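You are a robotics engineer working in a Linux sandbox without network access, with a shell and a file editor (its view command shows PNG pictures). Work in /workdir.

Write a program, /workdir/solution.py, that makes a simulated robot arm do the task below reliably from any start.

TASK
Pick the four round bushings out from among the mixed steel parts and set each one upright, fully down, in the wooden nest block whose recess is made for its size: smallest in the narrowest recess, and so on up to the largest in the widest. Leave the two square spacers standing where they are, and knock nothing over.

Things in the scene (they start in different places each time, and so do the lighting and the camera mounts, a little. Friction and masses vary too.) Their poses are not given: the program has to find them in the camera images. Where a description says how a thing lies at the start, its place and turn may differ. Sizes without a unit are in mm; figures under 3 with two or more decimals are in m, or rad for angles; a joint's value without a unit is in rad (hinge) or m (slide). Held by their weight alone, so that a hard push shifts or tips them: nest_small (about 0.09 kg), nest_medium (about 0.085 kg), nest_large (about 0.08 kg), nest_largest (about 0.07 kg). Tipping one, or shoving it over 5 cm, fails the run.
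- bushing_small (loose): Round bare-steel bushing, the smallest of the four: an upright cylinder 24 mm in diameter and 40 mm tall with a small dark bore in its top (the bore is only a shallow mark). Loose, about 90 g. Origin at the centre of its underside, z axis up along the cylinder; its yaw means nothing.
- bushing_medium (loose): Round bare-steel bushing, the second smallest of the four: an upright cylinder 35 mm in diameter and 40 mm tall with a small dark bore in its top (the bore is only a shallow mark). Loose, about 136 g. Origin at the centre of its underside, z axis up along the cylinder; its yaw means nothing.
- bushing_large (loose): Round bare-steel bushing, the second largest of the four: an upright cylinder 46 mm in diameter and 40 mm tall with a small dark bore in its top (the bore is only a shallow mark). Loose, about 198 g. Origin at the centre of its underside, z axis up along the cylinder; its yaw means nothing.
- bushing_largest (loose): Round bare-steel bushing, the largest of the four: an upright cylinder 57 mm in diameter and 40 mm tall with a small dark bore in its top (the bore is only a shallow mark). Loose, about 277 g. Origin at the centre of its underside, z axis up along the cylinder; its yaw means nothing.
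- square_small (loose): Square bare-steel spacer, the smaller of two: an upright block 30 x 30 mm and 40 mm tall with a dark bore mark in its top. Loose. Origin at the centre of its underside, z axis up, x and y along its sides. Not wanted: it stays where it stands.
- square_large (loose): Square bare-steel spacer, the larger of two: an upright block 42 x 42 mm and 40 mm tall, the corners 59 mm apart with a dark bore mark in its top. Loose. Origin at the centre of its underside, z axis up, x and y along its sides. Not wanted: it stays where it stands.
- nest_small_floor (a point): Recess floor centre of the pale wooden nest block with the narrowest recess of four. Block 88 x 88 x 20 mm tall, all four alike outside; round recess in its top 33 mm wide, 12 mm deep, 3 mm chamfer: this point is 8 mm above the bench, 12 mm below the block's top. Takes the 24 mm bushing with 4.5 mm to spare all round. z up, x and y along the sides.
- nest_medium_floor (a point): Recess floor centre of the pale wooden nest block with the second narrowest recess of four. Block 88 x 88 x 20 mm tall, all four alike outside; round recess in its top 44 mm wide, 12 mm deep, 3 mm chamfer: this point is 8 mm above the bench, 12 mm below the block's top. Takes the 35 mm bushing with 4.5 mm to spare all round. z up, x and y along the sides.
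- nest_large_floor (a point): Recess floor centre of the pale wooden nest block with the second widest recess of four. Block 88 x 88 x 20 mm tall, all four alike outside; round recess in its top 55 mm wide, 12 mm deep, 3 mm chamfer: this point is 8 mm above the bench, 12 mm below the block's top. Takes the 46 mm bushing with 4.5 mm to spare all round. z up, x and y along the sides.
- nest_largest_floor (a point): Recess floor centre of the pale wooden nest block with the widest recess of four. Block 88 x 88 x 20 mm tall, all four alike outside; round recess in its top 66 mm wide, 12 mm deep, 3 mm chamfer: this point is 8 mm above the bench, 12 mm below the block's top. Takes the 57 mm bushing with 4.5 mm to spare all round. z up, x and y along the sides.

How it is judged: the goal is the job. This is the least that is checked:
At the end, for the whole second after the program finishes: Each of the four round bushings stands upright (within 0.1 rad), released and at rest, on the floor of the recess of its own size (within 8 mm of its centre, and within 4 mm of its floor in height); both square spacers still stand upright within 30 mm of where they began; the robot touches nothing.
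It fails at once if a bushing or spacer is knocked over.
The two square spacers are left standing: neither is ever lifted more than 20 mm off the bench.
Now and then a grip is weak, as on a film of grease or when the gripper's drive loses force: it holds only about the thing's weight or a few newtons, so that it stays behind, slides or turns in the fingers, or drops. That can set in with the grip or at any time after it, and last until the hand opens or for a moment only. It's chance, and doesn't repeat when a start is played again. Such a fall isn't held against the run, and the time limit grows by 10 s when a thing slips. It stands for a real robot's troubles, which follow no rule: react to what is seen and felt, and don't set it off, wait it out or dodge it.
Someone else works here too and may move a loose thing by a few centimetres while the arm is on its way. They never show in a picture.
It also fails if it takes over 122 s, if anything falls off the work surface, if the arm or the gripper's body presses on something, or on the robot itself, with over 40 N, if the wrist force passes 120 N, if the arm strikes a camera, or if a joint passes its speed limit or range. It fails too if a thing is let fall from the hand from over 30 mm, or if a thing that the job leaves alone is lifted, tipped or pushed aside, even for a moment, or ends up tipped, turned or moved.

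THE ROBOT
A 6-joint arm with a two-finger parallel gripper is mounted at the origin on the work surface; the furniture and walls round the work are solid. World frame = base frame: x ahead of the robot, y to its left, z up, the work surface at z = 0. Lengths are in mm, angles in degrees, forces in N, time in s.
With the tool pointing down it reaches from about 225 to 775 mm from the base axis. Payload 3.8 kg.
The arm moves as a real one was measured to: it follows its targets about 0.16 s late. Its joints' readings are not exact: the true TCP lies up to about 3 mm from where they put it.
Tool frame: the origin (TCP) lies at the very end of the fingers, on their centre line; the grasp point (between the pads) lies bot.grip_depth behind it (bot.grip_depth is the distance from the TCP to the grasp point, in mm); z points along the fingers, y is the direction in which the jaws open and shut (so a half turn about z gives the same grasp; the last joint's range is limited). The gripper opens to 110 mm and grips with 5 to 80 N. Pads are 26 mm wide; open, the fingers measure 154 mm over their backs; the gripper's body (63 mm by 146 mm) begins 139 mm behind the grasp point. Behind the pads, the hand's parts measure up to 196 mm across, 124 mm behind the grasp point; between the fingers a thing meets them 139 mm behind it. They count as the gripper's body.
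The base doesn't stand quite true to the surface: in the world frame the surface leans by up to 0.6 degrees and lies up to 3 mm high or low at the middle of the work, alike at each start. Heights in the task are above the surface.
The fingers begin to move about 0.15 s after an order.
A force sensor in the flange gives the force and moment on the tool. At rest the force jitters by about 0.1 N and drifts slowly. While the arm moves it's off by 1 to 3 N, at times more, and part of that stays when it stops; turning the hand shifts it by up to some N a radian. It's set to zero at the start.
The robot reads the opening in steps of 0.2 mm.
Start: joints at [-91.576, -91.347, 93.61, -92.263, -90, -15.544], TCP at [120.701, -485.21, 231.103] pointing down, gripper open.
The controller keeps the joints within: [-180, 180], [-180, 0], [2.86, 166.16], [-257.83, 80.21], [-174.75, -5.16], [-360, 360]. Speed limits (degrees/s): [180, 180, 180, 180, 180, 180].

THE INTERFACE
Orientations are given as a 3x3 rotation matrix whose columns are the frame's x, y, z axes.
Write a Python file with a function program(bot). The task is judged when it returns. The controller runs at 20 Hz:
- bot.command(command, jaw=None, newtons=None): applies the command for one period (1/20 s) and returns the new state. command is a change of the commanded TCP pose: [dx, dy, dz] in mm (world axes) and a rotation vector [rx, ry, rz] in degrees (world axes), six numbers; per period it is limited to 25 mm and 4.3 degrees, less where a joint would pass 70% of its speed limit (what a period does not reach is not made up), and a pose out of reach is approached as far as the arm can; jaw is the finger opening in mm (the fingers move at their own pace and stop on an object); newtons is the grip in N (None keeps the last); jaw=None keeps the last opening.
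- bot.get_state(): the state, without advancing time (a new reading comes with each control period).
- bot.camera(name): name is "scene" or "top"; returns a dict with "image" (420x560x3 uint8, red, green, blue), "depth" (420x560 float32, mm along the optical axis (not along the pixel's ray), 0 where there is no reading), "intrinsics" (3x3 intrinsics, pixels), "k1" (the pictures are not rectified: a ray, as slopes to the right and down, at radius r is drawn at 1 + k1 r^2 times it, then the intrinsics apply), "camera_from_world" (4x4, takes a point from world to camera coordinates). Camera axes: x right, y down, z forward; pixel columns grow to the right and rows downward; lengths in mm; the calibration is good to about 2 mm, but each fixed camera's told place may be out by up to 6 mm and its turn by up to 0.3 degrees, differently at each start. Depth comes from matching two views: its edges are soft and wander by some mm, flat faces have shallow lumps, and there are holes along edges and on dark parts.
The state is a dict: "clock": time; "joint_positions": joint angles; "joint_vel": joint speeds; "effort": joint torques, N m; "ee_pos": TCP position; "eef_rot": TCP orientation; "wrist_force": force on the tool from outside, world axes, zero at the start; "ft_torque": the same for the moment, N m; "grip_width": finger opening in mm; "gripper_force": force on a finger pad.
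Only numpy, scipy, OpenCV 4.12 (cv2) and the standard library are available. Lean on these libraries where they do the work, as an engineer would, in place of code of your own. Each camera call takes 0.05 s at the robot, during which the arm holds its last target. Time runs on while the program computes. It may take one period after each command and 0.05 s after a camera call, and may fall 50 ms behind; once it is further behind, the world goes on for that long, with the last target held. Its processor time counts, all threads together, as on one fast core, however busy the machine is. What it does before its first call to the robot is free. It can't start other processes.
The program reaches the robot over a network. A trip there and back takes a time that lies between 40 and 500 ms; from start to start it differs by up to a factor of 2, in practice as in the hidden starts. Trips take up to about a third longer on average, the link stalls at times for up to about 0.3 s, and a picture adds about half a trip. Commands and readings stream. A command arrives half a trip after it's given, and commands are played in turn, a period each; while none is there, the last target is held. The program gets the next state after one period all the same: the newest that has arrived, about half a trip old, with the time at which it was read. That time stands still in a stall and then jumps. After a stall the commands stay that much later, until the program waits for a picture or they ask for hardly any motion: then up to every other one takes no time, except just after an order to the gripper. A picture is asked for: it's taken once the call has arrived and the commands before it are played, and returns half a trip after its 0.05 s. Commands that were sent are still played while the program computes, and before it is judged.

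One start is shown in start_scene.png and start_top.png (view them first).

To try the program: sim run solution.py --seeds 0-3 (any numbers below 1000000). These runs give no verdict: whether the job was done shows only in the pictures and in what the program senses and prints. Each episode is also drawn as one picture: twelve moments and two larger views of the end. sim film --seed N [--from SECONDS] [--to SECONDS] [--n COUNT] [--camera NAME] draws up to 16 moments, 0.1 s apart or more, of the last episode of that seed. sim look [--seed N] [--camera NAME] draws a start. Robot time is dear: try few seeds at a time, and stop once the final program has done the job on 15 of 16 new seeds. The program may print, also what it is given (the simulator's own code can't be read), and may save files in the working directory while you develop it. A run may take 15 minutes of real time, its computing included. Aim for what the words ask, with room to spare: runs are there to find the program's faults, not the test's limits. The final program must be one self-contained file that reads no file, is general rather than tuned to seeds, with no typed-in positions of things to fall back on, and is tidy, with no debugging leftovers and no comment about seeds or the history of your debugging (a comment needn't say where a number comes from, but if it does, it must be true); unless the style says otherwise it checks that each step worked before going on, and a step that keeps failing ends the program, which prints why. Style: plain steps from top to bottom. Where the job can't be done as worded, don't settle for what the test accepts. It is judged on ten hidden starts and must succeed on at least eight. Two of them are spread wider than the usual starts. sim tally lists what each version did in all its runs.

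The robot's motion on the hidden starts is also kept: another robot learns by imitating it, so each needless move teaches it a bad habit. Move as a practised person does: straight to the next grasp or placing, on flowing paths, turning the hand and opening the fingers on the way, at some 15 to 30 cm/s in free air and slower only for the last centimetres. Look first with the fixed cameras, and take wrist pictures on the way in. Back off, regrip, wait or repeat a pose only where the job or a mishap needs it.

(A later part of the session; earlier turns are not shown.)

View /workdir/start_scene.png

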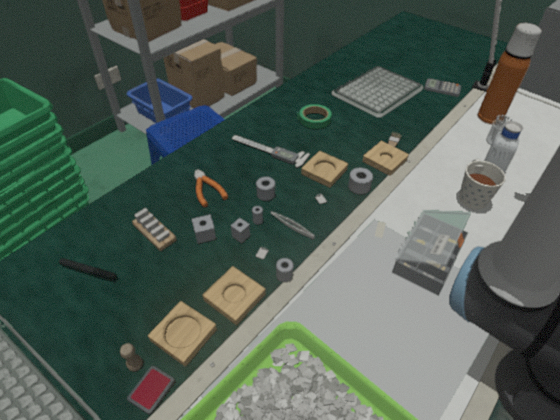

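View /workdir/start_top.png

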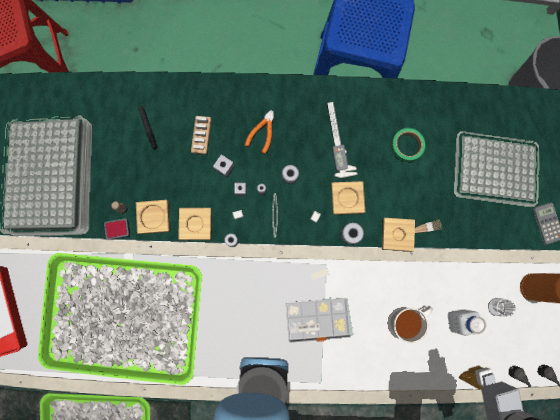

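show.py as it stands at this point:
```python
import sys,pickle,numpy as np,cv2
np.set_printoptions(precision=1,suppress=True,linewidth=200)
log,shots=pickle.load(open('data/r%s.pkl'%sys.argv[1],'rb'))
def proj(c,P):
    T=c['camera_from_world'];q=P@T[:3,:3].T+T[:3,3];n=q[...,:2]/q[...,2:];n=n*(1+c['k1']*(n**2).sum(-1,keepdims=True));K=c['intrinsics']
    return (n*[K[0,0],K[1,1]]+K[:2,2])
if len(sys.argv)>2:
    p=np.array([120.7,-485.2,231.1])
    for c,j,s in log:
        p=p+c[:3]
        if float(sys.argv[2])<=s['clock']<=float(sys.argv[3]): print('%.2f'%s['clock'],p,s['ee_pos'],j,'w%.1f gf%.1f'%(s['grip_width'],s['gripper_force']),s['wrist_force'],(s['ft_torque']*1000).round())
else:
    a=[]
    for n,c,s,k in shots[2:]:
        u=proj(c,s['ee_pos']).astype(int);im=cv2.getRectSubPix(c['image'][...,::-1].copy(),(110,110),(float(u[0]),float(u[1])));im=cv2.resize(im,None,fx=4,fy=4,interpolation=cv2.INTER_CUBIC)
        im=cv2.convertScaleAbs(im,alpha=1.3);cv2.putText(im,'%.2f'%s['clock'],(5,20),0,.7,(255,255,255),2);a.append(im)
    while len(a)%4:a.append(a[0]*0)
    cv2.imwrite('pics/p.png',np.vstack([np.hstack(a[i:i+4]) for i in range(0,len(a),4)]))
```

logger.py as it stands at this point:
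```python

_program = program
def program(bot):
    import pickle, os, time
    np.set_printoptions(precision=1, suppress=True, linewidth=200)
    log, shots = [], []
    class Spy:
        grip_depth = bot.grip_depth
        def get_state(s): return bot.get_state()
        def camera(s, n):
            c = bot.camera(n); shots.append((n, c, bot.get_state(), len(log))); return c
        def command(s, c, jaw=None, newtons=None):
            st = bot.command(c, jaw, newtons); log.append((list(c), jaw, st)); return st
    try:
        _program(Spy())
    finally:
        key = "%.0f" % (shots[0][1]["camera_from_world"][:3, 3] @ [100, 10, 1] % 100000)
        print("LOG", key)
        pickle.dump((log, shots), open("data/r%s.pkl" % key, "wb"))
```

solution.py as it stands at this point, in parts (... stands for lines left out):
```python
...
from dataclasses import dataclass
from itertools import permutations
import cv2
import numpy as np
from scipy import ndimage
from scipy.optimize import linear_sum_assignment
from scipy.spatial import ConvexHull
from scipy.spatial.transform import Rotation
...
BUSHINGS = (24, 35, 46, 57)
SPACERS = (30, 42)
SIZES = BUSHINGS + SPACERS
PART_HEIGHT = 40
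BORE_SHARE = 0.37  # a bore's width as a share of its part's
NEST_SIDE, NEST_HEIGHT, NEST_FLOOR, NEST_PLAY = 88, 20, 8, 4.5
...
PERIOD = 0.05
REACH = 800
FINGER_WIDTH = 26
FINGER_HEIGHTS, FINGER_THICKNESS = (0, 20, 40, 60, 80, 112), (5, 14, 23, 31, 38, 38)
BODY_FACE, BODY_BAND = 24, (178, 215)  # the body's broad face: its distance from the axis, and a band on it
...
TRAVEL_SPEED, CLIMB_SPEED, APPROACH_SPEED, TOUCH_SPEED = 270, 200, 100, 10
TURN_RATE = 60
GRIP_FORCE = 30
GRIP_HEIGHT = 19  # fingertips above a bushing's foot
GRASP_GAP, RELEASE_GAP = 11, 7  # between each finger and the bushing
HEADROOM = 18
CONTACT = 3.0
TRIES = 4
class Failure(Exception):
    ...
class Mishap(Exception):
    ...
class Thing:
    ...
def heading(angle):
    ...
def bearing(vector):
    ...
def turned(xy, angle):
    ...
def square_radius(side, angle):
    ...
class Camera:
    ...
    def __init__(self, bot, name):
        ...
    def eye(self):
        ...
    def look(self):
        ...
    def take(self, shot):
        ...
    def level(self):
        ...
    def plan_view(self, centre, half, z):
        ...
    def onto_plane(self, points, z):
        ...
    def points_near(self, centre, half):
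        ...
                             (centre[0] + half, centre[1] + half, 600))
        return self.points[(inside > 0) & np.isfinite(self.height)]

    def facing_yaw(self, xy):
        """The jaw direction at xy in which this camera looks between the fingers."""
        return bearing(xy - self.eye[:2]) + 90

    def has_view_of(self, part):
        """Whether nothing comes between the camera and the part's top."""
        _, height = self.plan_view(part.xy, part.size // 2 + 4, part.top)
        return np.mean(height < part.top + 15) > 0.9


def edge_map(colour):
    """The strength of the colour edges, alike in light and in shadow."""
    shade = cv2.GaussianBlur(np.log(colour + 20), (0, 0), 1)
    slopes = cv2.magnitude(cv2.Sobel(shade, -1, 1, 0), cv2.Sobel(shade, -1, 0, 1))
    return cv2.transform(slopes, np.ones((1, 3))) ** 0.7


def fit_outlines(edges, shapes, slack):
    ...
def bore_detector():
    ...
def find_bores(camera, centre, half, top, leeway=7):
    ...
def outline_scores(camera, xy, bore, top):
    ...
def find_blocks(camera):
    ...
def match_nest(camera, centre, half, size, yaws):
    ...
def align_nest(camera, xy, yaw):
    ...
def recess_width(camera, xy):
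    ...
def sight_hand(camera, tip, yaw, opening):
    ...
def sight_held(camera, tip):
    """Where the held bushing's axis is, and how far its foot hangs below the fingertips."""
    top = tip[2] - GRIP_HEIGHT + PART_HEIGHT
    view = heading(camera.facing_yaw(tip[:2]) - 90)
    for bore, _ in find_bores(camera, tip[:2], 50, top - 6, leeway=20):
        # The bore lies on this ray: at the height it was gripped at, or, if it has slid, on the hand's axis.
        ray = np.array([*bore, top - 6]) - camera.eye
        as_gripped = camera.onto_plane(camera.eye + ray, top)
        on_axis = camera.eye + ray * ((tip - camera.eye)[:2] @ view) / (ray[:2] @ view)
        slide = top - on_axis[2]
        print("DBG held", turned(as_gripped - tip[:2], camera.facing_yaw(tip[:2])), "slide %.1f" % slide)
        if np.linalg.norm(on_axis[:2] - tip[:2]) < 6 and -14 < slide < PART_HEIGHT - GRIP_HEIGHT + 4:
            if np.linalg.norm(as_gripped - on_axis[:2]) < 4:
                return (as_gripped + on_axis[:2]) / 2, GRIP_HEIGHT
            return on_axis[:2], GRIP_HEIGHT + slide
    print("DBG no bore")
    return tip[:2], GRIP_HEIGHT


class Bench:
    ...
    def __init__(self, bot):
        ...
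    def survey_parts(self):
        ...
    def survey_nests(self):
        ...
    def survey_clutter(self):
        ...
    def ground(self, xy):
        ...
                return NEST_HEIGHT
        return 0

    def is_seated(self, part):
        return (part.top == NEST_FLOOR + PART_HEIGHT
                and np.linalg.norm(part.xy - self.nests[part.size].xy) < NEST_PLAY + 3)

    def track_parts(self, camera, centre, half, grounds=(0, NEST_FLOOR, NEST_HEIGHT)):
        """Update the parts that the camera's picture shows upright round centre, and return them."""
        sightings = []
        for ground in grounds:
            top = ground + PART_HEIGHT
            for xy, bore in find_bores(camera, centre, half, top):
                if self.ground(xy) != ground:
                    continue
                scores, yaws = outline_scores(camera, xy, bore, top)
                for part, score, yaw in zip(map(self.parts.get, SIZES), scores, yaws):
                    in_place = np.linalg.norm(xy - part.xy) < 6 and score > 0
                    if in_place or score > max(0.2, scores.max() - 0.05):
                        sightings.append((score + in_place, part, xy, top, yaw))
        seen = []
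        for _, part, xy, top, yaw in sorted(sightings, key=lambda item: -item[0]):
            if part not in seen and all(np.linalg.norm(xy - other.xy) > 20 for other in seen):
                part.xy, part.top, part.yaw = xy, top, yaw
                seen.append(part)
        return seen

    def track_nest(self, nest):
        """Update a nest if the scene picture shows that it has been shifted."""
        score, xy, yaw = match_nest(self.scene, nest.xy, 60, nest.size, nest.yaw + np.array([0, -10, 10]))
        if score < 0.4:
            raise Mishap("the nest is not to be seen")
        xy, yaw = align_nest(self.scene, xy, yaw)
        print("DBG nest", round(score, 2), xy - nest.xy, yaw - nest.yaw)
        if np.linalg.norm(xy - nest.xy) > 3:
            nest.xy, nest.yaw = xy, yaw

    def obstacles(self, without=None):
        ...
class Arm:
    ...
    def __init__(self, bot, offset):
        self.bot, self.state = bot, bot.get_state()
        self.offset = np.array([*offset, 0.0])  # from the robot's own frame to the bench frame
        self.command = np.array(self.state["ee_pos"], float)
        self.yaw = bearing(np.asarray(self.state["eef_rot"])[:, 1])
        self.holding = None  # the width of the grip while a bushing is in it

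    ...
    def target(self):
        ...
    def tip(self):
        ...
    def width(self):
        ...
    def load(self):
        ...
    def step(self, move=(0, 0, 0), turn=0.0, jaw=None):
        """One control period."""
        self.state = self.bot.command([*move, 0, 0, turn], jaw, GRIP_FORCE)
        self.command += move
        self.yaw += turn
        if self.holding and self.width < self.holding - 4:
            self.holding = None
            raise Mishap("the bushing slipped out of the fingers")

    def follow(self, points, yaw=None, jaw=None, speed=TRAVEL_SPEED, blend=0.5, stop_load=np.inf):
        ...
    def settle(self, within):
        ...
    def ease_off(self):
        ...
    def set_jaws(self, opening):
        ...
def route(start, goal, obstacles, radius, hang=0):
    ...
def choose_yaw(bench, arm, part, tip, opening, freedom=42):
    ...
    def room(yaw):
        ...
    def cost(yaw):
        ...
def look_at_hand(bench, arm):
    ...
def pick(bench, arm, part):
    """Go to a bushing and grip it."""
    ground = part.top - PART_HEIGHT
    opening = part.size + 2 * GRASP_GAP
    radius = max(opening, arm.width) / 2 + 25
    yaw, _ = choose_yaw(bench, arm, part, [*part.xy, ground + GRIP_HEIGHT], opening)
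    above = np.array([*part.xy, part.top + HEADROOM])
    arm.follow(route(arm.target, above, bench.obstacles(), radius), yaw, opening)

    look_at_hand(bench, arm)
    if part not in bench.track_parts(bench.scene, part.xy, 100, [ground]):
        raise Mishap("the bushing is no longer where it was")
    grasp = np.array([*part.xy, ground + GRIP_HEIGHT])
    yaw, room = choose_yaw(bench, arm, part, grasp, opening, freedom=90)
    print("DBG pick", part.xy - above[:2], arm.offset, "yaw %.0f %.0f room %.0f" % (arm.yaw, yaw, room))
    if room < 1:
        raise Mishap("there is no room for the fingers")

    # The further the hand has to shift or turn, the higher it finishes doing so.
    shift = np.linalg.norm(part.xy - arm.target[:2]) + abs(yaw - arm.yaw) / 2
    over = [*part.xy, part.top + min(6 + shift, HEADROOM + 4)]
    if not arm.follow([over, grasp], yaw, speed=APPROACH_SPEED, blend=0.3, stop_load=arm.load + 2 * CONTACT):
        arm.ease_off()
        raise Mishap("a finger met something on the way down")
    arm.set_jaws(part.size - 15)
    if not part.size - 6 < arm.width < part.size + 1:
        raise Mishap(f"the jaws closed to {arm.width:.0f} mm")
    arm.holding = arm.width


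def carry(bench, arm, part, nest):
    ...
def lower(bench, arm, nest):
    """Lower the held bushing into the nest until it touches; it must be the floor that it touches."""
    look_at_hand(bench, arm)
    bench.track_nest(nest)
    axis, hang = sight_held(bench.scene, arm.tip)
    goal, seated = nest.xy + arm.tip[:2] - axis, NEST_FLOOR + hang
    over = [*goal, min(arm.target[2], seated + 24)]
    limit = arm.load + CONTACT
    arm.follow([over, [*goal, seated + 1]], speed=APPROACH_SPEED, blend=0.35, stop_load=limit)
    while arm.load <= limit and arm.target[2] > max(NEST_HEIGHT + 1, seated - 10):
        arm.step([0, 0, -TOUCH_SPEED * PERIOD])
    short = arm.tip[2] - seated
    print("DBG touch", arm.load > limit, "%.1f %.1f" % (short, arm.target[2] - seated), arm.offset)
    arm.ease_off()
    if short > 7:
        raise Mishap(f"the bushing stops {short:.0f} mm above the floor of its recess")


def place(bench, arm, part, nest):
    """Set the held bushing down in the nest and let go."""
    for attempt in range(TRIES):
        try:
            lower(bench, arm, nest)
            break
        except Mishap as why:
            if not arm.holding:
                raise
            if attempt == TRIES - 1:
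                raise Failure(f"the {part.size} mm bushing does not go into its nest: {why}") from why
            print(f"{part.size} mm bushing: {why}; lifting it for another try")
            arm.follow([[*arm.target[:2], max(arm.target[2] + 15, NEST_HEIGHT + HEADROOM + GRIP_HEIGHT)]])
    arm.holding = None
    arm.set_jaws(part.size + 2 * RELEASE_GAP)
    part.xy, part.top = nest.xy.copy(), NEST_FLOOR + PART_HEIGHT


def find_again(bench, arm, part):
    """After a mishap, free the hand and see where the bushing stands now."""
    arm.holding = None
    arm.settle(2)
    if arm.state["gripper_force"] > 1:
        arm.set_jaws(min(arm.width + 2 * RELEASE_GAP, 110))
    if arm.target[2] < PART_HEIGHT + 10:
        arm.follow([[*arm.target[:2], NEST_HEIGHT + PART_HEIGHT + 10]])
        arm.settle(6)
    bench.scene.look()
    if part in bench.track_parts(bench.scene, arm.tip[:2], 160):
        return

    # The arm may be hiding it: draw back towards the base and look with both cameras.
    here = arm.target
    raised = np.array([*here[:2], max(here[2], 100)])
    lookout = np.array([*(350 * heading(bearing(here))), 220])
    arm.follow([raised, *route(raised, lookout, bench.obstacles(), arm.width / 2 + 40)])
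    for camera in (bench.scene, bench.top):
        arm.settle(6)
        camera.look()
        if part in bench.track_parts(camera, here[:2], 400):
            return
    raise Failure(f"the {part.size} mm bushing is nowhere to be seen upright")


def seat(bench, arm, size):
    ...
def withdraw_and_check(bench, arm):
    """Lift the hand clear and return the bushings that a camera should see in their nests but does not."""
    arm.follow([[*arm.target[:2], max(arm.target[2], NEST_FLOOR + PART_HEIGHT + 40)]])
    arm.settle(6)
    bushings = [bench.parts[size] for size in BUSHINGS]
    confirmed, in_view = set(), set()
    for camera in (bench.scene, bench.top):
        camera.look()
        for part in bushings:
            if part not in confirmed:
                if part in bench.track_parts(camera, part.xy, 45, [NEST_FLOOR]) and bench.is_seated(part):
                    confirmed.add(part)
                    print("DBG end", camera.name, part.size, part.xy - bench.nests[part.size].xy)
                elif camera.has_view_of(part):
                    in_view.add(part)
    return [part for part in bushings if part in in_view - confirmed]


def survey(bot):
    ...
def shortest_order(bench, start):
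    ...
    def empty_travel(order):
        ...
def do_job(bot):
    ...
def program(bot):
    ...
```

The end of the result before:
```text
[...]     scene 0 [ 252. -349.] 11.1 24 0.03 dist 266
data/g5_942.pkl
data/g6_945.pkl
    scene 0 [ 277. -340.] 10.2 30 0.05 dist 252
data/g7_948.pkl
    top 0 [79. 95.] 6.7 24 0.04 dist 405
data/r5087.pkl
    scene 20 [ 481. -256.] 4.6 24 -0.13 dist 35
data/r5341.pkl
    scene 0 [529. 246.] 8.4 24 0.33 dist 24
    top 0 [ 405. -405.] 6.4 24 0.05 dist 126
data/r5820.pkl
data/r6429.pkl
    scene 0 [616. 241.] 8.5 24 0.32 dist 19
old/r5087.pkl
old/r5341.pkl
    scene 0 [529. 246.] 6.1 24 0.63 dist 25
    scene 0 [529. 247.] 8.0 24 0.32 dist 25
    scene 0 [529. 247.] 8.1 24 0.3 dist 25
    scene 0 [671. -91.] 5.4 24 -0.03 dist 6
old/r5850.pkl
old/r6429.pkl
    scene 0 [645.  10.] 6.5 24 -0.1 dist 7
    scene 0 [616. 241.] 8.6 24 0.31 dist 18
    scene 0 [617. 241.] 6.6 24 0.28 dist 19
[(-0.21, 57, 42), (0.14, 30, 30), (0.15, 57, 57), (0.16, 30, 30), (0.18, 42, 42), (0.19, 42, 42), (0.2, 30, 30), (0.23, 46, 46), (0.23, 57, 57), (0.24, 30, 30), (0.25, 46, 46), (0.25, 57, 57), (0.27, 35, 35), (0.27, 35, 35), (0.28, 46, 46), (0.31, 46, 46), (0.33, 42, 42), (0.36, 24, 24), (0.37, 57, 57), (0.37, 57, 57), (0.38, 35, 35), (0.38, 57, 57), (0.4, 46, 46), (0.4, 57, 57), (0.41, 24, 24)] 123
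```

```bash
cd /workdir; python3 - <<'E'
s=open('solution.py').read()
a=s.index("    def track_parts(");b=s.index("    def track_nest(")
s=s[:a]+'''    def track_parts(self, camera, sought, half, grounds=(0, NEST_FLOOR, NEST_HEIGHT)):
        """Update the parts seen upright within half of the sought one's place; says whether it is among them."""
        may_have_left = [part for part in self.parts.values() if part is sought or camera.share_of(part, -99, -15) > 0.3]
        sightings = []
        for ground in grounds:
            top = ground + PART_HEIGHT
            for xy, bore in find_bores(camera, sought.xy, half, top):
                if self.ground(xy) != ground:
                    continue
                scores, yaws = outline_scores(camera, xy, bore, top)
                for part, score, yaw in zip(map(self.parts.get, SIZES), scores, yaws):
                    in_place = np.linalg.norm(xy - part.xy) < 6 and score > 0
                    if in_place or (part in may_have_left and score > max(0.15, scores.max() - 0.05)):
                        sightings.append((score + in_place, part, xy, top, yaw))
        seen = []
        for _, part, xy, top, yaw in sorted(sightings, key=lambda item: -item[0]):
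            if part not in seen and all(np.linalg.norm(xy - other.xy) > 20 for other in seen):
                part.xy, part.top, part.yaw = xy, top, yaw
                seen.append(part)
        return sought in seen or camera.shows_top_of(sought)

'''+s[b:]
a=s.index("    def has_view_of(");b=s.index("def edge_map(")
s=s[:a]+'''    def share_of(self, part, low, high):
        """The share of the part's top face where the picture shows something from low to high above it."""
        half = part.size // 2 - 4
        _, height = self.plan_view(part.xy, half, part.top)
        above = height[np.hypot(*np.mgrid[-half:half + 1, -half:half + 1]) <= half] - part.top
        return np.mean((above > low) & (above < high))

    def shows_top_of(self, part):
        """Whether the part's top and outline are where they were, even if a shadow hides its bore."""
        scores, _ = outline_scores(self, part.xy, BORE_SHARE * part.size, part.top)
        return self.share_of(part, -7, 7) > 0.7 and scores[SIZES.index(part.size)] > 0.15


'''+s[b:]
s=s.replace("if part not in bench.track_parts(bench.scene, part.xy, 100, [ground]):","if not bench.track_parts(bench.scene, part, 100, [ground]):")
s=s.replace("""    if part in bench.track_parts(bench.scene, arm.tip[:2], 160):""","""    if bench.track_parts(bench.scene, part, 160):""")
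s=s.replace("if part in bench.track_parts(camera, here[:2], 400):","if bench.track_parts(camera, part, 400):")
s=s.replace("if part in bench.track_parts(camera, part.xy, 45, [NEST_FLOOR]) and","if bench.track_parts(camera, part, 45, [NEST_FLOOR]) and")
s=s.replace("elif camera.has_view_of(part):","elif camera.share_of(part, -99, 15) > 0.9:")
s=s.replace("""            if np.linalg.norm(as_gripped - on_axis[:2]) < 4:""","""            if np.linalg.norm(as_gripped - on_axis[:2]) < 5.5:""")
# track the carried bushing's place, so that the search after a fall starts where it fell
s=s.replace("""        self.holding = None  # the width of the grip while a bushing is in it
""","""        self.held, self.grip = None, 0.0  # the bushing in the hand, and the jaws' width on it
""")
s=s.replace("""        if self.holding and self.width < self.holding - 4:
            self.holding = None
            raise Mishap("the bushing slipped out of the fingers")
""","""        if self.held:
            self.held.xy = self.tip[:2]
            if self.width < self.grip - 4:
                self.held = None
                raise Mishap("it slipped out of the fingers")
""")
s=s.replace("arm.holding = arm.width","arm.held, arm.grip = part, arm.width").replace("arm.holding","arm.held")
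s=s.replace("the bushing is no longer","it is no longer").replace("the bushing stops","it stops")
open('solution.py','w').write(s)
s=open('logger.py').read()
s=s.replace('''        print("LOG", key)''','''        print("LOG", key, "weak", ["%.2f" % b[2]["clock"] for a, b in zip(log, log[1:]) if a[2]["gripper_force"] > 28 and b[2]["gripper_force"] < 25 and b[1] is None])''')
open('logger.py','w').write(s)
E
cat solution.py logger.py > dev.py; sim run dev.py --seeds 5-10 | grep -v -E "DBG (nest|end)|drawn"
```

```text
seed 5: ran (27.27 s, 0.14 s of it while the program computed)
  peaks (forces smoothed over 0.04 s; joint_speed as a share of its limit): {'wrist_N': 17.51, 'joint_speed': 0.24}
  printed:
    DBG 57 0.4 [ 514.5 -167.1] [663.3 244.7]
    DBG pick [-1.   1.6] [5.1 1.1 0. ] yaw 16 16 room 85
    DBG held [-0.9 -1. ] slide -1.2
    DBG touch True 1.4 -1.0 [2.1 2.8 0. ]
    DBG 24 7.7417 [501.3  96.9] [519.7 195.3]
    DBG pick [0.1 0.2] [4.8 3.  0. ] yaw 46 46 room 15
    DBG held [ 0.4 -0.4] slide -0.6
    DBG touch True -0.1 -2.5 [2.5 1.3 0. ]
    DBG 35 12.8917 [653.4  -3.9] [ 518.  -379.3]
    DBG pick [0.3 0.1] [3.2 4.  0. ] yaw 46 46 room 36
    DBG held [-0.2  2.1] slide 1.4
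    DBG touch True 1.1 -1.5 [6.2 4.2 0. ]
    DBG 46 19.1417 [ 669.8 -124.7] [ 647.7 -323. ]
    DBG pick [-0.3  0.5] [4.3 1.9 0. ] yaw 30 30 room 78
    DBG held [-0.8 -0.2] slide -0.2
    DBG touch True 0.7 -1.5 [6.3 4.3 0. ]
    Done: the four bushings are in their nests.
    LOG 5548 weak []
seed 6: ran (27.96 s, 0.17 s of it while the program computed)
  peaks (forces smoothed over 0.04 s; joint_speed as a share of its limit): {'wrist_N': 22.1, 'joint_speed': 0.23}
  printed:
    DBG 57 0.5167 [ 519.8 -120.1] [ 515.  -257.3]
    DBG pick [-0.5  0.7] [5.  2.6 0. ] yaw 16 16 room 72
    DBG held [0.2 0.5] slide 0.4
    DBG touch True 0.5 -2.0 [6.5 3.2 0. ]
    DBG 46 7.0167 [702.4 -81.6] [ 639.7 -280.7]
    DBG pick [-0.8  1.2] [4.1 4.4 0. ] yaw 30 30 room 61
    DBG held [0.1 1.5] slide 1.1
    DBG touch True 0.7 -2.0 [6.9 4.1 0. ]
    DBG 24 12.8167 [651.3  -9.6] [669.3 267.7]
    DBG pick [-0.4  0.4] [4.6 3.7 0. ] yaw 30 30 room 81
    DBG held [ 0.5 -0.7] slide -0.9
    DBG touch True -0.3 -3.0 [2.3 4.1 0. ]
    DBG 35 19.2167 [505.   56.6] [519.7 290. ]
    DBG pick [-0.8  1.1] [4.4 4.  0. ] yaw 42 42 room 24
    DBG held [ 0.2 -0.7] slide -1.2
    DBG touch True -0.2 -3.0 [2.4 3.3 0. ]
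    Done: the four bushings are in their nests.
    LOG 2216 weak []
seed 7: ran (27.92 s, 0.19 s of it while the program computed)
  peaks (forces smoothed over 0.04 s; joint_speed as a share of its limit): {'wrist_N': 18.27, 'joint_speed': 0.23}
  printed:
    DBG 35 0.475 [478.8  25.5] [ 619.3 -344.3]
    DBG pick [ 0.6 -1.2] [-5.6  3.2  0. ] yaw 22 22 room 83
    DBG held [0.  1.1] slide 0.7
    DBG touch True 0.5 -2.0 [-5.1  5.7  0. ]
    DBG 46 8.2083 [636.7  10.4] [ 560.  -225.3]
    DBG pick [-0.3  0.3] [-5.7  3.   0. ] yaw 34 34 room 65
    DBG held [1.  5.5] slide 4.4
    DBG touch True -0.3 -2.5 [-4.7  4.9  0. ]
    DBG 57 14.8083 [ 656.  -132.5] [514.3 177.3]
    DBG pick [-0.9 -0.3] [-6.1  3.6  0. ] yaw 34 34 room 26
    DBG held [0.6 0.1] slide 0.1
    DBG touch True -0.1 -2.5 [-5.1  2.9  0. ]
    DBG 24 20.625 [615.9 211.8] [583.7 313. ]
    DBG pick [-0.1 -0.1] [-7.1  3.8  0. ] yaw 46 46 room 30
    DBG held [0.8 1.1] slide 1.6
    DBG touch True 0.0 -2.5 [-5.8  2.2  0. ]
    Done: the four bushings are in their nests.
    LOG 3124 weak ['12.38']
seed 8: ran (27.83 s, 0.2 s of it while the program computed)
  peaks (forces smoothed over 0.04 s; joint_speed as a share of its limit): {'wrist_N': 18.45, 'joint_speed': 0.23}; upsets: ['bushing_small was moved 16 mm at 2.8 s']
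  printed:
    DBG 24 0.4917 [632.  -59.6] [661.  165.7]
    DBG pick [ 8.6 13.7] [2.8 1.6 0. ] yaw 28 30 room 55
    DBG held [ 0.4 -1.5] slide -1.7
    DBG touch True -0.2 -2.5 [3.  1.4 0. ]
    DBG 46 7.875 [559.3 147.6] [568.7 293. ]
    DBG pick [ 0.5 -0.9] [4.5 3.1 0. ] yaw 44 44 room 19
    DBG held [ 0.7 -0.3] slide -0.5
    DBG touch True -0.0 -2.5 [2.4 0.7 0. ]
    DBG 35 12.8083 [668.6  70.1] [ 603.3 -255. ]
    DBG pick [ 0.2 -0.6] [2.7 3.6 0. ] yaw 50 50 room 16
    DBG held [-0.3  4.3] slide 3.3
    DBG touch True 1.0 -1.5 [5.4 3.4 0. ]
    DBG 57 18.8917 [508.2  10.8] [ 610.7 -389.7]
    DBG pick [-0.  -0.9] [4.3 1.1 0. ] yaw 38 38 room 28
    DBG held [ 0.3 11.3] slide 7.7
    DBG touch True 0.2 -2.0 [3.8 4.3 0. ]
    Done: the four bushings are in their nests.
    LOG 5331 weak ['22.86']
seed 9: ran (27.27 s, 0.17 s of it while the program computed)
  peaks (forces smoothed over 0.04 s; joint_speed as a share of its limit): {'wrist_N': 21.7, 'joint_speed': 0.24}; upsets: ['bushing_small was moved 22 mm at 8.1 s']
  printed:
    DBG 46 0.4333 [ 495.9 -123.3] [ 630. -290.]
    DBG pick [-0.4  0.6] [-2.5  1.6  0. ] yaw 16 16 room 83
    DBG held [-0.5 -0.9] slide -0.7
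    DBG touch True 0.2 -2.0 [-1.6  3.6  0. ]
    DBG 35 6.9667 [ 678.9 -105.4] [648.3 176.3]
    DBG pick [-0.9  0.8] [-2.3  2.8  0. ] yaw 28 28 room 86
    DBG held [ 0.8 -0.2] slide -0.2
    DBG touch True -0.3 -2.5 [-2.8  3.6  0. ]
    DBG 24 12.7083 [664.3  26.8] [619. 293.]
    DBG pick [-20.5 -10. ] [-2.8  7.   0. ] yaw 42 42 room 82
    DBG held [0.9 1. ] slide 1.4
    DBG touch True -0.3 -2.5 [-4.1  4.2  0. ]
    DBG 57 18.6083 [534.2 171.3] [ 508.  -316.3]
    DBG pick [-1.2  0.8] [-2.4  6.   0. ] yaw 52 52 room 31
    DBG held [-0.2  2.9] slide 2.1
    DBG touch True 1.1 -1.5 [-1.3  2.8  0. ]
    Done: the four bushings are in their nests.
    LOG 5699 weak []
seed 10: ran (31.47 s, 0.17 s of it while the program computed)
  peaks (forces smoothed over 0.04 s; joint_speed as a share of its limit): {'wrist_N': 24.43, 'joint_speed': 0.24}
  printed:
    DBG 57 0.4833 [ 494.7 -134.4] [510.3 173. ]
    DBG pick [-0.5  1.7] [-1.3  5.6  0. ] yaw 16 16 room 45
    DBG held [ 0.6 -1.9] slide -2.6
    DBG touch True -0.4 -3.0 [-1.5  4.9  0. ]
    DBG 24 7.6167 [689.6 128.1] [581.7 320.7]
    DBG pick [-0.1  0.2] [-2.4  6.2  0. ] yaw 42 42 room 25
    DBG held [0.8 0.9] slide 1.3
    DBG touch True 0.0 -2.5 [-1.7  5.1  0. ]
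    DBG 35 13.3833 [497.9   5.1] [ 584. -227.]
    DBG pick [-0.1  0.7] [-0.9  7.   0. ] yaw 42 42 room 19
    DBG held [0.1 0.9] slide 0.7
    DBG touch True 0.5 -2.0 [-1.5  6.6  0. ]
    DBG 46 19.5583 [687.6 -20.3] [ 511.3 -362.7]
    DBG pick [-0.6  0.6] [-1.9  5.4  0. ] yaw 38 38 room 75
    46 mm bushing: it slipped out of the fingers; looking for it again
    DBG 22.9417
    DBG 46 23.3417 [682.4 -25.4] [ 511.3 -362.7]
    DBG pick [-0.3 -0.2] [-2.   5.1  0. ] yaw 37 37 room 81
    DBG held [0.6 0.1] slide 0.1
    DBG touch True 1.2 -1.5 [-1.2  8.   0. ]
    Done: the four bushings are in their nests.
    LOG 4303 weak ['22.49']
6 run
```

```bash
cd /workdir; python3 show.py 3124 12.1 14.9; echo; python3 show.py 5331 22.6 24.0; echo; python3 show.py 4303 22.3 23.1; python3 show.py 5331; sim tally
```

View /workdir/pics/p.png

```text
12.12 [613.6 -80.3  74.5] [640.4   3.8  33.4] None w43.2 gf30.0 [ 0.2  2.1 -2.6] [ 220. -101.    1.]
12.18 [609.5 -92.9  76. ] [639.2  -0.4  39.2] None w43.2 gf30.0 [-0.6  2.4 -2.9] [283. -76.  -1.]
12.22 [ 605.4 -105.6   76.7] [637.4  -6.4  45.1] None w43.2 gf30.0 [ 0.3  2.6 -2.1] [283. -82.  -9.]
12.28 [ 601.3 -118.4   76.9] [635.  -14.4  50.7] None w43.2 gf30.0 [ 0.2  2.1 -2.3] [232. -54. -12.]
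12.32 [ 597.1 -131.2   76.6] [632.  -23.9  55.9] None w43.2 gf30.0 [-0.4  2.4 -2. ] [175. -32. -16.]
12.38 [ 593.  -144.    75.9] [628.7 -34.5  60.7] None w42.8 gf20.7 [-0.6  1.8 -1.7] [117. -18.  -1.]
12.43 [ 588.9 -156.6   74.5] [625.1 -46.   64.9] None w42.0 gf31.1 [-0.8  1.2 -2.7] [ 93. 109. -21.]
12.47 [ 584.8 -169.2   72.5] [621.2 -57.8  68.4] None w41.8 gf30.0 [-1.2  0.5 -1.7] [53. 14. -2.]
12.53 [ 580.8 -181.7   69.8] [617.4 -70.   71.3] None w41.8 gf30.0 [-0.6  0.9 -2. ] [ 61.  -7. -10.]
12.57 [ 576.9 -193.7   66.7] [613.4 -82.4  73.4] None w41.8 gf30.0 [-0.7  0.7 -1.8] [ 42.   9. -13.]
12.62 [ 573.4 -204.6   63.7] [609.3 -94.9  74.8] None w41.8 gf30.0 [ 0.   2.3 -1.7] [ 39.   7. -15.]
12.68 [ 570.4 -213.7   61.1] [ 605.3 -107.6   75.7] None w41.8 gf30.0 [-0.3  2.  -1.8] [ 24.   2. -16.]
12.72 [ 568.2 -220.5   59.2] [ 601.1 -120.3   75.9] None w41.8 gf30.0 [-0.8  1.1 -1.6] [33. 30. -3.]
12.78 [ 566.8 -225.    58. ] [ 597.  -133.    75.6] None w41.8 gf30.0 [-0.6  0.8 -1.9] [20. 19. -9.]
12.82 [ 566.  -227.3   57.3] [ 592.9 -145.7   74.7] None w41.8 gf30.0 [-0.6  1.6 -1.4] [ 8. 27. -4.]
12.88 [ 565.8 -228.2   57. ] [ 588.9 -158.2   73.2] None w41.8 gf30.0 [-1.1  1.7 -1.7] [  6.  19. -33.]
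12.93 [ 565.7 -228.3   57. ] [ 584.8 -170.7   71.1] None w41.8 gf30.0 [-1.3  1.1 -1.3] [-48.  40. -17.]
12.97 [ 565.7 -228.3   57. ] [ 580.9 -182.7   68.6] None w41.8 gf30.0 [-0.9  1.1 -1.8] [-110.   62.  -15.]
13.03 [ 565.7 -228.3   57. ] [ 577.2 -193.8   65.9] None w41.8 gf30.0 [-0.4  0.6 -1.4] [-174.   93.  -18.]
13.07 [ 565.7 -228.3   57. ] [ 573.9 -203.7   63.5] None w41.8 gf30.0 [-0.8 -0.6 -2.2] [-244.   78.  -11.]
13.12 [ 565.7 -228.3   57. ] [ 571.1 -211.8   61.3] None w41.8 gf30.0 [-1.2 -0.4 -2.3] [-257.  102.   -9.]
13.18 [ 565.7 -228.3   57. ] [ 569.  -217.9   59.6] None w41.8 gf30.0 [-0.5 -0.6 -2.7] [-272.  111.   -9.]
13.22 [ 565.7 -228.3   57. ] [ 567.6 -222.2   58.4] None w41.8 gf30.0 [-1.3 -0.3 -2.8] [-212.   92.   -5.]
13.28 [ 565.7 -228.3   57. ] [ 566.6 -224.9   57.6] None w41.8 gf30.0 [-0.8 -0.1 -2.3] [-153.   82.  -10.]
13.56 [ 565.6 -228.5   56.8] [ 565.6 -228.1   56.8] None w41.8 gf30.0 [-0.4  1.  -2. ] [ -0.  23. -11.]
13.61 [ 565.3 -228.9   56. ] [ 565.6 -228.2   56.8] None w41.8 gf30.0 [-0.4  1.2 -2.1] [ 8. 35. -9.]
13.66 [ 564.7 -229.5   54. ] [ 565.6 -228.2   56.8] None w41.8 gf30.0 [-0.5  1.1 -1.9] [ 17.  15. -14.]
13.71 [ 564.2 -230.2   50.6] [ 565.5 -228.3   56.7] None w41.8 gf30.0 [-0.6  1.1 -2. ] [ 38.   4. -19.]
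13.76 [ 563.9 -230.6   46.2] [ 565.4 -228.5   56.3] None w41.8 gf30.0 [-0.3  0.6 -1.8] [ 38.  -5. -17.]
13.81 [ 563.8 -230.7   41.5] [ 565.2 -228.9   55.4] None w41.8 gf30.0 [-0.1  0.9 -1. ] [ 30.   6. -15.]
13.86 [ 563.8 -230.7   37.4] [ 564.8 -229.3   53.6] None w41.8 gf30.0 [-0.6  0.8 -1.6] [ 8. 17. -3.]
13.91 [ 563.8 -230.7   34.5] [ 564.5 -229.8   50.8] None w41.8 gf30.0 [-0.7  0.9 -1.6] [  3.  20. -19.]
13.96 [ 563.8 -230.7   33. ] [ 564.2 -230.2   47.3] None w41.8 gf30.0 [-0.8  0.7 -1.8] [ -5.  23. -16.]
14.01 [ 563.8 -230.7   32.5] [ 564.  -230.4   43.4] None w41.8 gf30.0 [-0.9  0.6 -2.5] [ -6.  37. -13.]
14.06 [ 563.8 -230.7   32.4] [ 563.8 -230.4   39.8] None w41.8 gf30.0 [-0.8  0.6 -2.6] [ 1. 23. -0.]
14.11 [ 563.8 -230.7   31.9] [ 563.6 -230.5   36.9] None w41.8 gf30.0 [-0.6  0.5 -2.8] [ 7. 24.  5.]
14.16 [ 563.8 -230.7   31.4] [ 563.6 -230.5   34.9] None w41.8 gf30.0 [-1.4  0.4 -2.3] [ 4. 42.  4.]
14.21 [ 563.8 -230.7   30.9] [ 563.6 -230.5   33.6] None w41.8 gf30.0 [-1.4  0.3 -2. ] [ 4. 37. -2.]
14.26 [ 563.8 -230.7   30.4] [ 563.6 -230.5   32.8] None w41.8 gf30.0 [-1.3  0.4 -1.6] [ 4. 22. -5.]
14.31 [ 563.8 -230.7   29.9] [ 563.6 -230.6   32.1] None w41.8 gf30.0 [-0.9  0.8 -1.8] [  3.  28. -15.]
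14.36 [ 563.8 -230.7   29.4] [ 563.6 -230.6   31.5] None w41.8 gf30.0 [-0.8  0.  -2. ] [-4. 22. -0.]
14.41 [ 563.8 -230.7   28.9] [ 563.7 -230.6   31.1] None w41.8 gf30.1 [-1.6  1.4  4.7] [269. 440.   3.]
14.46 [ 563.7 -230.6   31.1] [ 563.9 -230.8   31. ] None w41.8 gf30.1 [-2.3  1.6  8.5] [359. 649.   0.]
14.51 [ 563.7 -230.6   31.1] [ 564.1 -230.9   30.8] 60 w41.8 gf30.1 [-3.1  2.2 12.9] [519. 916.  -3.]
14.56 [ 563.7 -230.6   31.1] [ 564.2 -231.    30.8] 60 w41.8 gf30.1 [-3.1  2.3 13.4] [509. 920.   6.]
14.61 [ 563.7 -230.6   31.1] [ 564.2 -230.9   30.9] 60 w41.8 gf30.1 [-1.3  1.   6.3] [121. 221.   8.]
14.66 [ 563.7 -230.6   31.1] [ 564.1 -230.9   31.1] 60 w41.8 gf30.1 [0.2 0.3 2.2] [-193. -311.   -9.]
14.71 [ 563.7 -230.6   31.1] [ 564.  -230.8   31.1] 60 w44.8 gf2.0 [-0.3 -0.3  0.9] [-132. -149.   -4.]
14.76 [ 563.7 -230.6   31.1] [ 563.8 -230.7   31.1] 60 w54.3 gf0.0 [-0.6  0.7 -0.2] [18. 31.  7.]
14.81 [ 563.7 -230.6   31.1] [ 563.7 -230.6   31. ] 60 w58.0 gf0.0 [-0.9  0.6  0.1] [ 2. 25. -4.]
14.86 [ 563.7 -230.6   31.3] [ 563.7 -230.6   31.1] None w59.4 gf0.0 [-0.6  0.2  0.3] [ 0. 20.  3.]

22.61 [531.6 -99.4  80.5] [517.5 -42.2  73.8] None w54.3 gf30.0 [ 2.2  0.5 -1.7] [93. 40. 51.]
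22.66 [ 534.9 -112.4   81.1] [520.5 -54.1  76.2] None w54.3 gf30.0 [ 3.1  0.6 -2.2] [51. 23. 32.]
22.71 [ 538.3 -125.5   81.7] [523.7 -66.5  77.8] None w54.3 gf30.0 [ 2.7  0.2 -3.1] [54. 15. 45.]
22.76 [ 541.6 -138.6   82.3] [526.9 -79.2  78.9] None w54.3 gf30.0 [ 2.5 -0.9 -2.5] [ 6. 15. 40.]
22.81 [ 545.  -151.6   82.9] [530.2 -92.1  79.8] None w54.3 gf30.0 [ 2.6 -0.8 -2.6] [-11.   5.  45.]
22.86 [ 548.3 -164.7   83.4] [ 533.6 -105.1   80.5] None w53.9 gf20.9 [ 2.6 -0.1 -2.5] [ 1.  8. 28.]
22.91 [ 551.7 -177.7   83.9] [ 536.9 -118.1   81.2] None w52.7 gf30.1 [ 1.3  0.5 -3.6] [ 57. 111.  33.]
22.96 [ 555.  -190.8   84.4] [ 540.2 -131.1   81.8] None w52.5 gf30.0 [ 2.4 -0.2 -2.4] [-20.  16.  23.]
23.01 [ 558.4 -203.9   84.7] [ 543.5 -144.2   82.4] None w52.5 gf30.0 [ 2.6  0.5 -3.7] [-10.  -0.  46.]
23.06 [ 561.7 -217.    84.9] [ 546.9 -157.2   83. ] None w52.5 gf30.0 [ 1.4  0.7 -3.4] [-9.  5. 38.]
23.11 [ 565.1 -230.    85. ] [ 550.3 -170.3   83.5] None w52.5 gf30.0 [ 1.7 -0.3 -2.8] [-3. -5. 41.]
23.16 [ 568.5 -243.1   85. ] [ 553.6 -183.4   83.9] None w52.5 gf30.0 [ 1.8 -0.3 -2.2] [-25.  10.  47.]
23.21 [ 571.8 -256.2   85. ] [ 557.  -196.4   84.3] None w52.5 gf30.0 [ 1.7 -0.2 -2.7] [ 7. -8. 35.]
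23.26 [ 575.2 -269.3   85. ] [ 560.3 -209.5   84.6] None w52.5 gf30.0 [ 1.8  0.5 -2.5] [-9. -1. 32.]
23.31 [ 578.5 -282.3   84.9] [ 563.7 -222.6   84.7] None w52.5 gf30.0 [ 2.1 -0.4 -3. ] [10. -1. 25.]
23.36 [ 581.9 -295.3   84.6] [ 567.  -235.7   84.8] None w52.5 gf30.0 [ 2.  -0.7 -2.9] [-13.  -4.  36.]
23.41 [ 585.2 -308.2   83.7] [ 570.4 -248.8   84.9] None w52.5 gf30.0 [ 1.9 -0.7 -2.5] [-5.  5. 31.]
23.46 [ 588.4 -321.    82. ] [ 573.7 -261.8   84.9] None w52.5 gf30.0 [ 2.4 -0.4 -2.4] [-10.  15.  40.]
23.51 [ 591.7 -333.5   79.2] [ 577.1 -274.9   84.8] None w52.5 gf30.0 [ 2.6 -0.2 -2.8] [-11.   9.  34.]
23.56 [ 594.8 -345.8   75.5] [ 580.4 -287.9   84.4] None w52.5 gf30.0 [ 2.1 -0.1 -1.3] [-16.  -1.  35.]
23.61 [ 597.8 -357.5   71.2] [ 583.8 -300.9   83.5] None w52.5 gf30.0 [ 1.6 -0.5 -2.3] [-25.   1.  31.]
23.66 [ 600.5 -368.1   66.8] [ 587.1 -313.7   82. ] None w52.5 gf30.0 [ 2.6 -0.3 -1.8] [-36.   0.  35.]
23.71 [ 602.8 -376.9   63. ] [ 590.3 -326.3   79.6] None w52.5 gf30.0 [ 2.  -0.1 -1.3] [-59.  -4.  31.]
23.76 [ 604.5 -383.4   60.2] [ 593.4 -338.5   76.5] None w52.5 gf30.0 [ 3.  -1.  -2.4] [-99. -19.  33.]
23.81 [ 605.5 -387.6   58.4] [ 596.3 -350.1   72.8] None w52.5 gf30.0 [ 3.6 -1.3 -2.6] [-149.  -39.   39.]
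23.86 [ 606.1 -389.8   57.4] [ 598.9 -360.7   69. ] None w52.5 gf30.0 [ 2.1 -1.9 -3.1] [-246.  -54.   18.]
23.91 [ 606.3 -390.6   57.1] [ 601.  -369.7   65.4] None w52.5 gf30.0 [ 3.  -2.  -3.3] [-271.  -61.   57.]
23.96 [ 606.3 -390.7   57. ] [ 602.7 -376.9   62.3] None w52.5 gf30.0 [ 2.3 -1.8 -3.4] [-292.  -62.   41.]

22.34 [689.  -25.2  19. ] [689.  -25.2  19.2] 31 w43.2 gf30.0 [-1.8 -1.   2.8] [  1. 573. -27.]
22.39 [689.  -25.2  19.2] [689.  -25.2  19.2] None w43.2 gf30.0 [-2.2 -1.   3.1] [ 25. 650. -41.]
22.44 [689.  -25.2  20.1] [689.  -25.2  19.2] None w43.2 gf30.0 [-2.2 -0.8  3.1] [ 29. 689. -40.]
22.49 [689.  -25.2  22.2] [689.  -25.2  19.2] None w42.6 gf22.2 [-1.3 -1.   1.9] [-39. 380. -44.]
22.54 [688.8 -25.6  26. ] [689.  -25.2  19.2] None w43.8 gf10.3 [-0.8 -1.4  0.9] [-43. 239. -27.]
22.59 [688.1 -26.9  31.2] [688.9 -25.2  19.3] None w43.8 gf9.4 [-0.4 -1.  -1.3] [-37. -24. -36.]
22.64 [686.6 -29.9  37.2] [688.8 -25.2  20. ] None w43.8 gf9.3 [ 0.4 -1.2 -1.2] [  79. -109.  -47.]
22.69 [683.9 -35.1  43.3] [688.8 -25.3  21.6] None w43.8 gf9.3 [ 0.8 -0.6 -2.4] [ 237. -263.  -44.]
22.74 [680.1 -42.5  48.6] [688.5 -25.6  24.4] None w43.6 gf9.3 [ 1.4 -0.3 -1.8] [ 312. -256.  -34.]
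22.79 [675.3 -52.   53. ] [688.  -26.7  28.3] None w43.2 gf9.3 [ 1.2  0.7 -1.8] [ 373. -275.  -38.]
22.84 [669.7 -62.8  56.5] [686.8 -29.   33.1] None w42.6 gf9.2 [ 0.8  0.8 -1.6] [ 462. -304.  -37.]
22.89 [663.8 -74.4  59.6] [684.9 -33.   38.4] None w41.0 gf9.1 [ 1.3  1.1 -1.2] [ 490. -335.  -50.]
22.94 [657.8 -86.1  62.7] [682.  -38.9  43.6] None w34.7 gf0.0 [ 0.3  0.7 -0.6] [207. -99. -16.]
22.99 [657.8 -86.1  62.7] [678.2 -46.6  48.4] None w32.3 gf0.0 [1.  0.3 0.7] [175. -78. -27.]
23.04 [657.8 -86.1  62.7] [673.6 -55.8  52.6] None w31.5 gf0.0 [ 0.6 -0.2  0.9] [138. -57. -38.]
23.09 [657.8 -86.1  62.7] [668.5 -65.9  56.2] None w31.1 gf0.0 [ 0.5 -2.4  1.5] [-189.  112.  -28.]
version 1, grab.py: 8 runs, on seeds 0-7; peak wrist force 0 N, highest fall 0 mm, largest shift of a thing to be left alone 0 mm
version 2, ex1.py: 1 runs, on seeds 0; peak wrist force 1 N, highest fall 0 mm, largest shift of a thing to be left alone 0 mm
version 3, dev.py: 2 runs, on seeds 0-1; peak wrist force 121 N, highest fall 22 mm, largest shift of a thing to be left alone 0 mm
version 4, dev.py: 4 runs, on seeds 0-3; peak wrist force 46 N, highest fall 0 mm, largest shift of a thing to be left alone 0 mm
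version 5, dev.py: 4 runs, on seeds 1-4; peak wrist force 20 N, highest fall 0 mm, largest shift of a thing to be left alone 0 mm
version 6, dev.py: 6 runs, on seeds 5-10; peak wrist force 24 N, highest fall 0 mm, largest shift of a thing to be left alone 0 mm
The program as it stands hasn't run.
```

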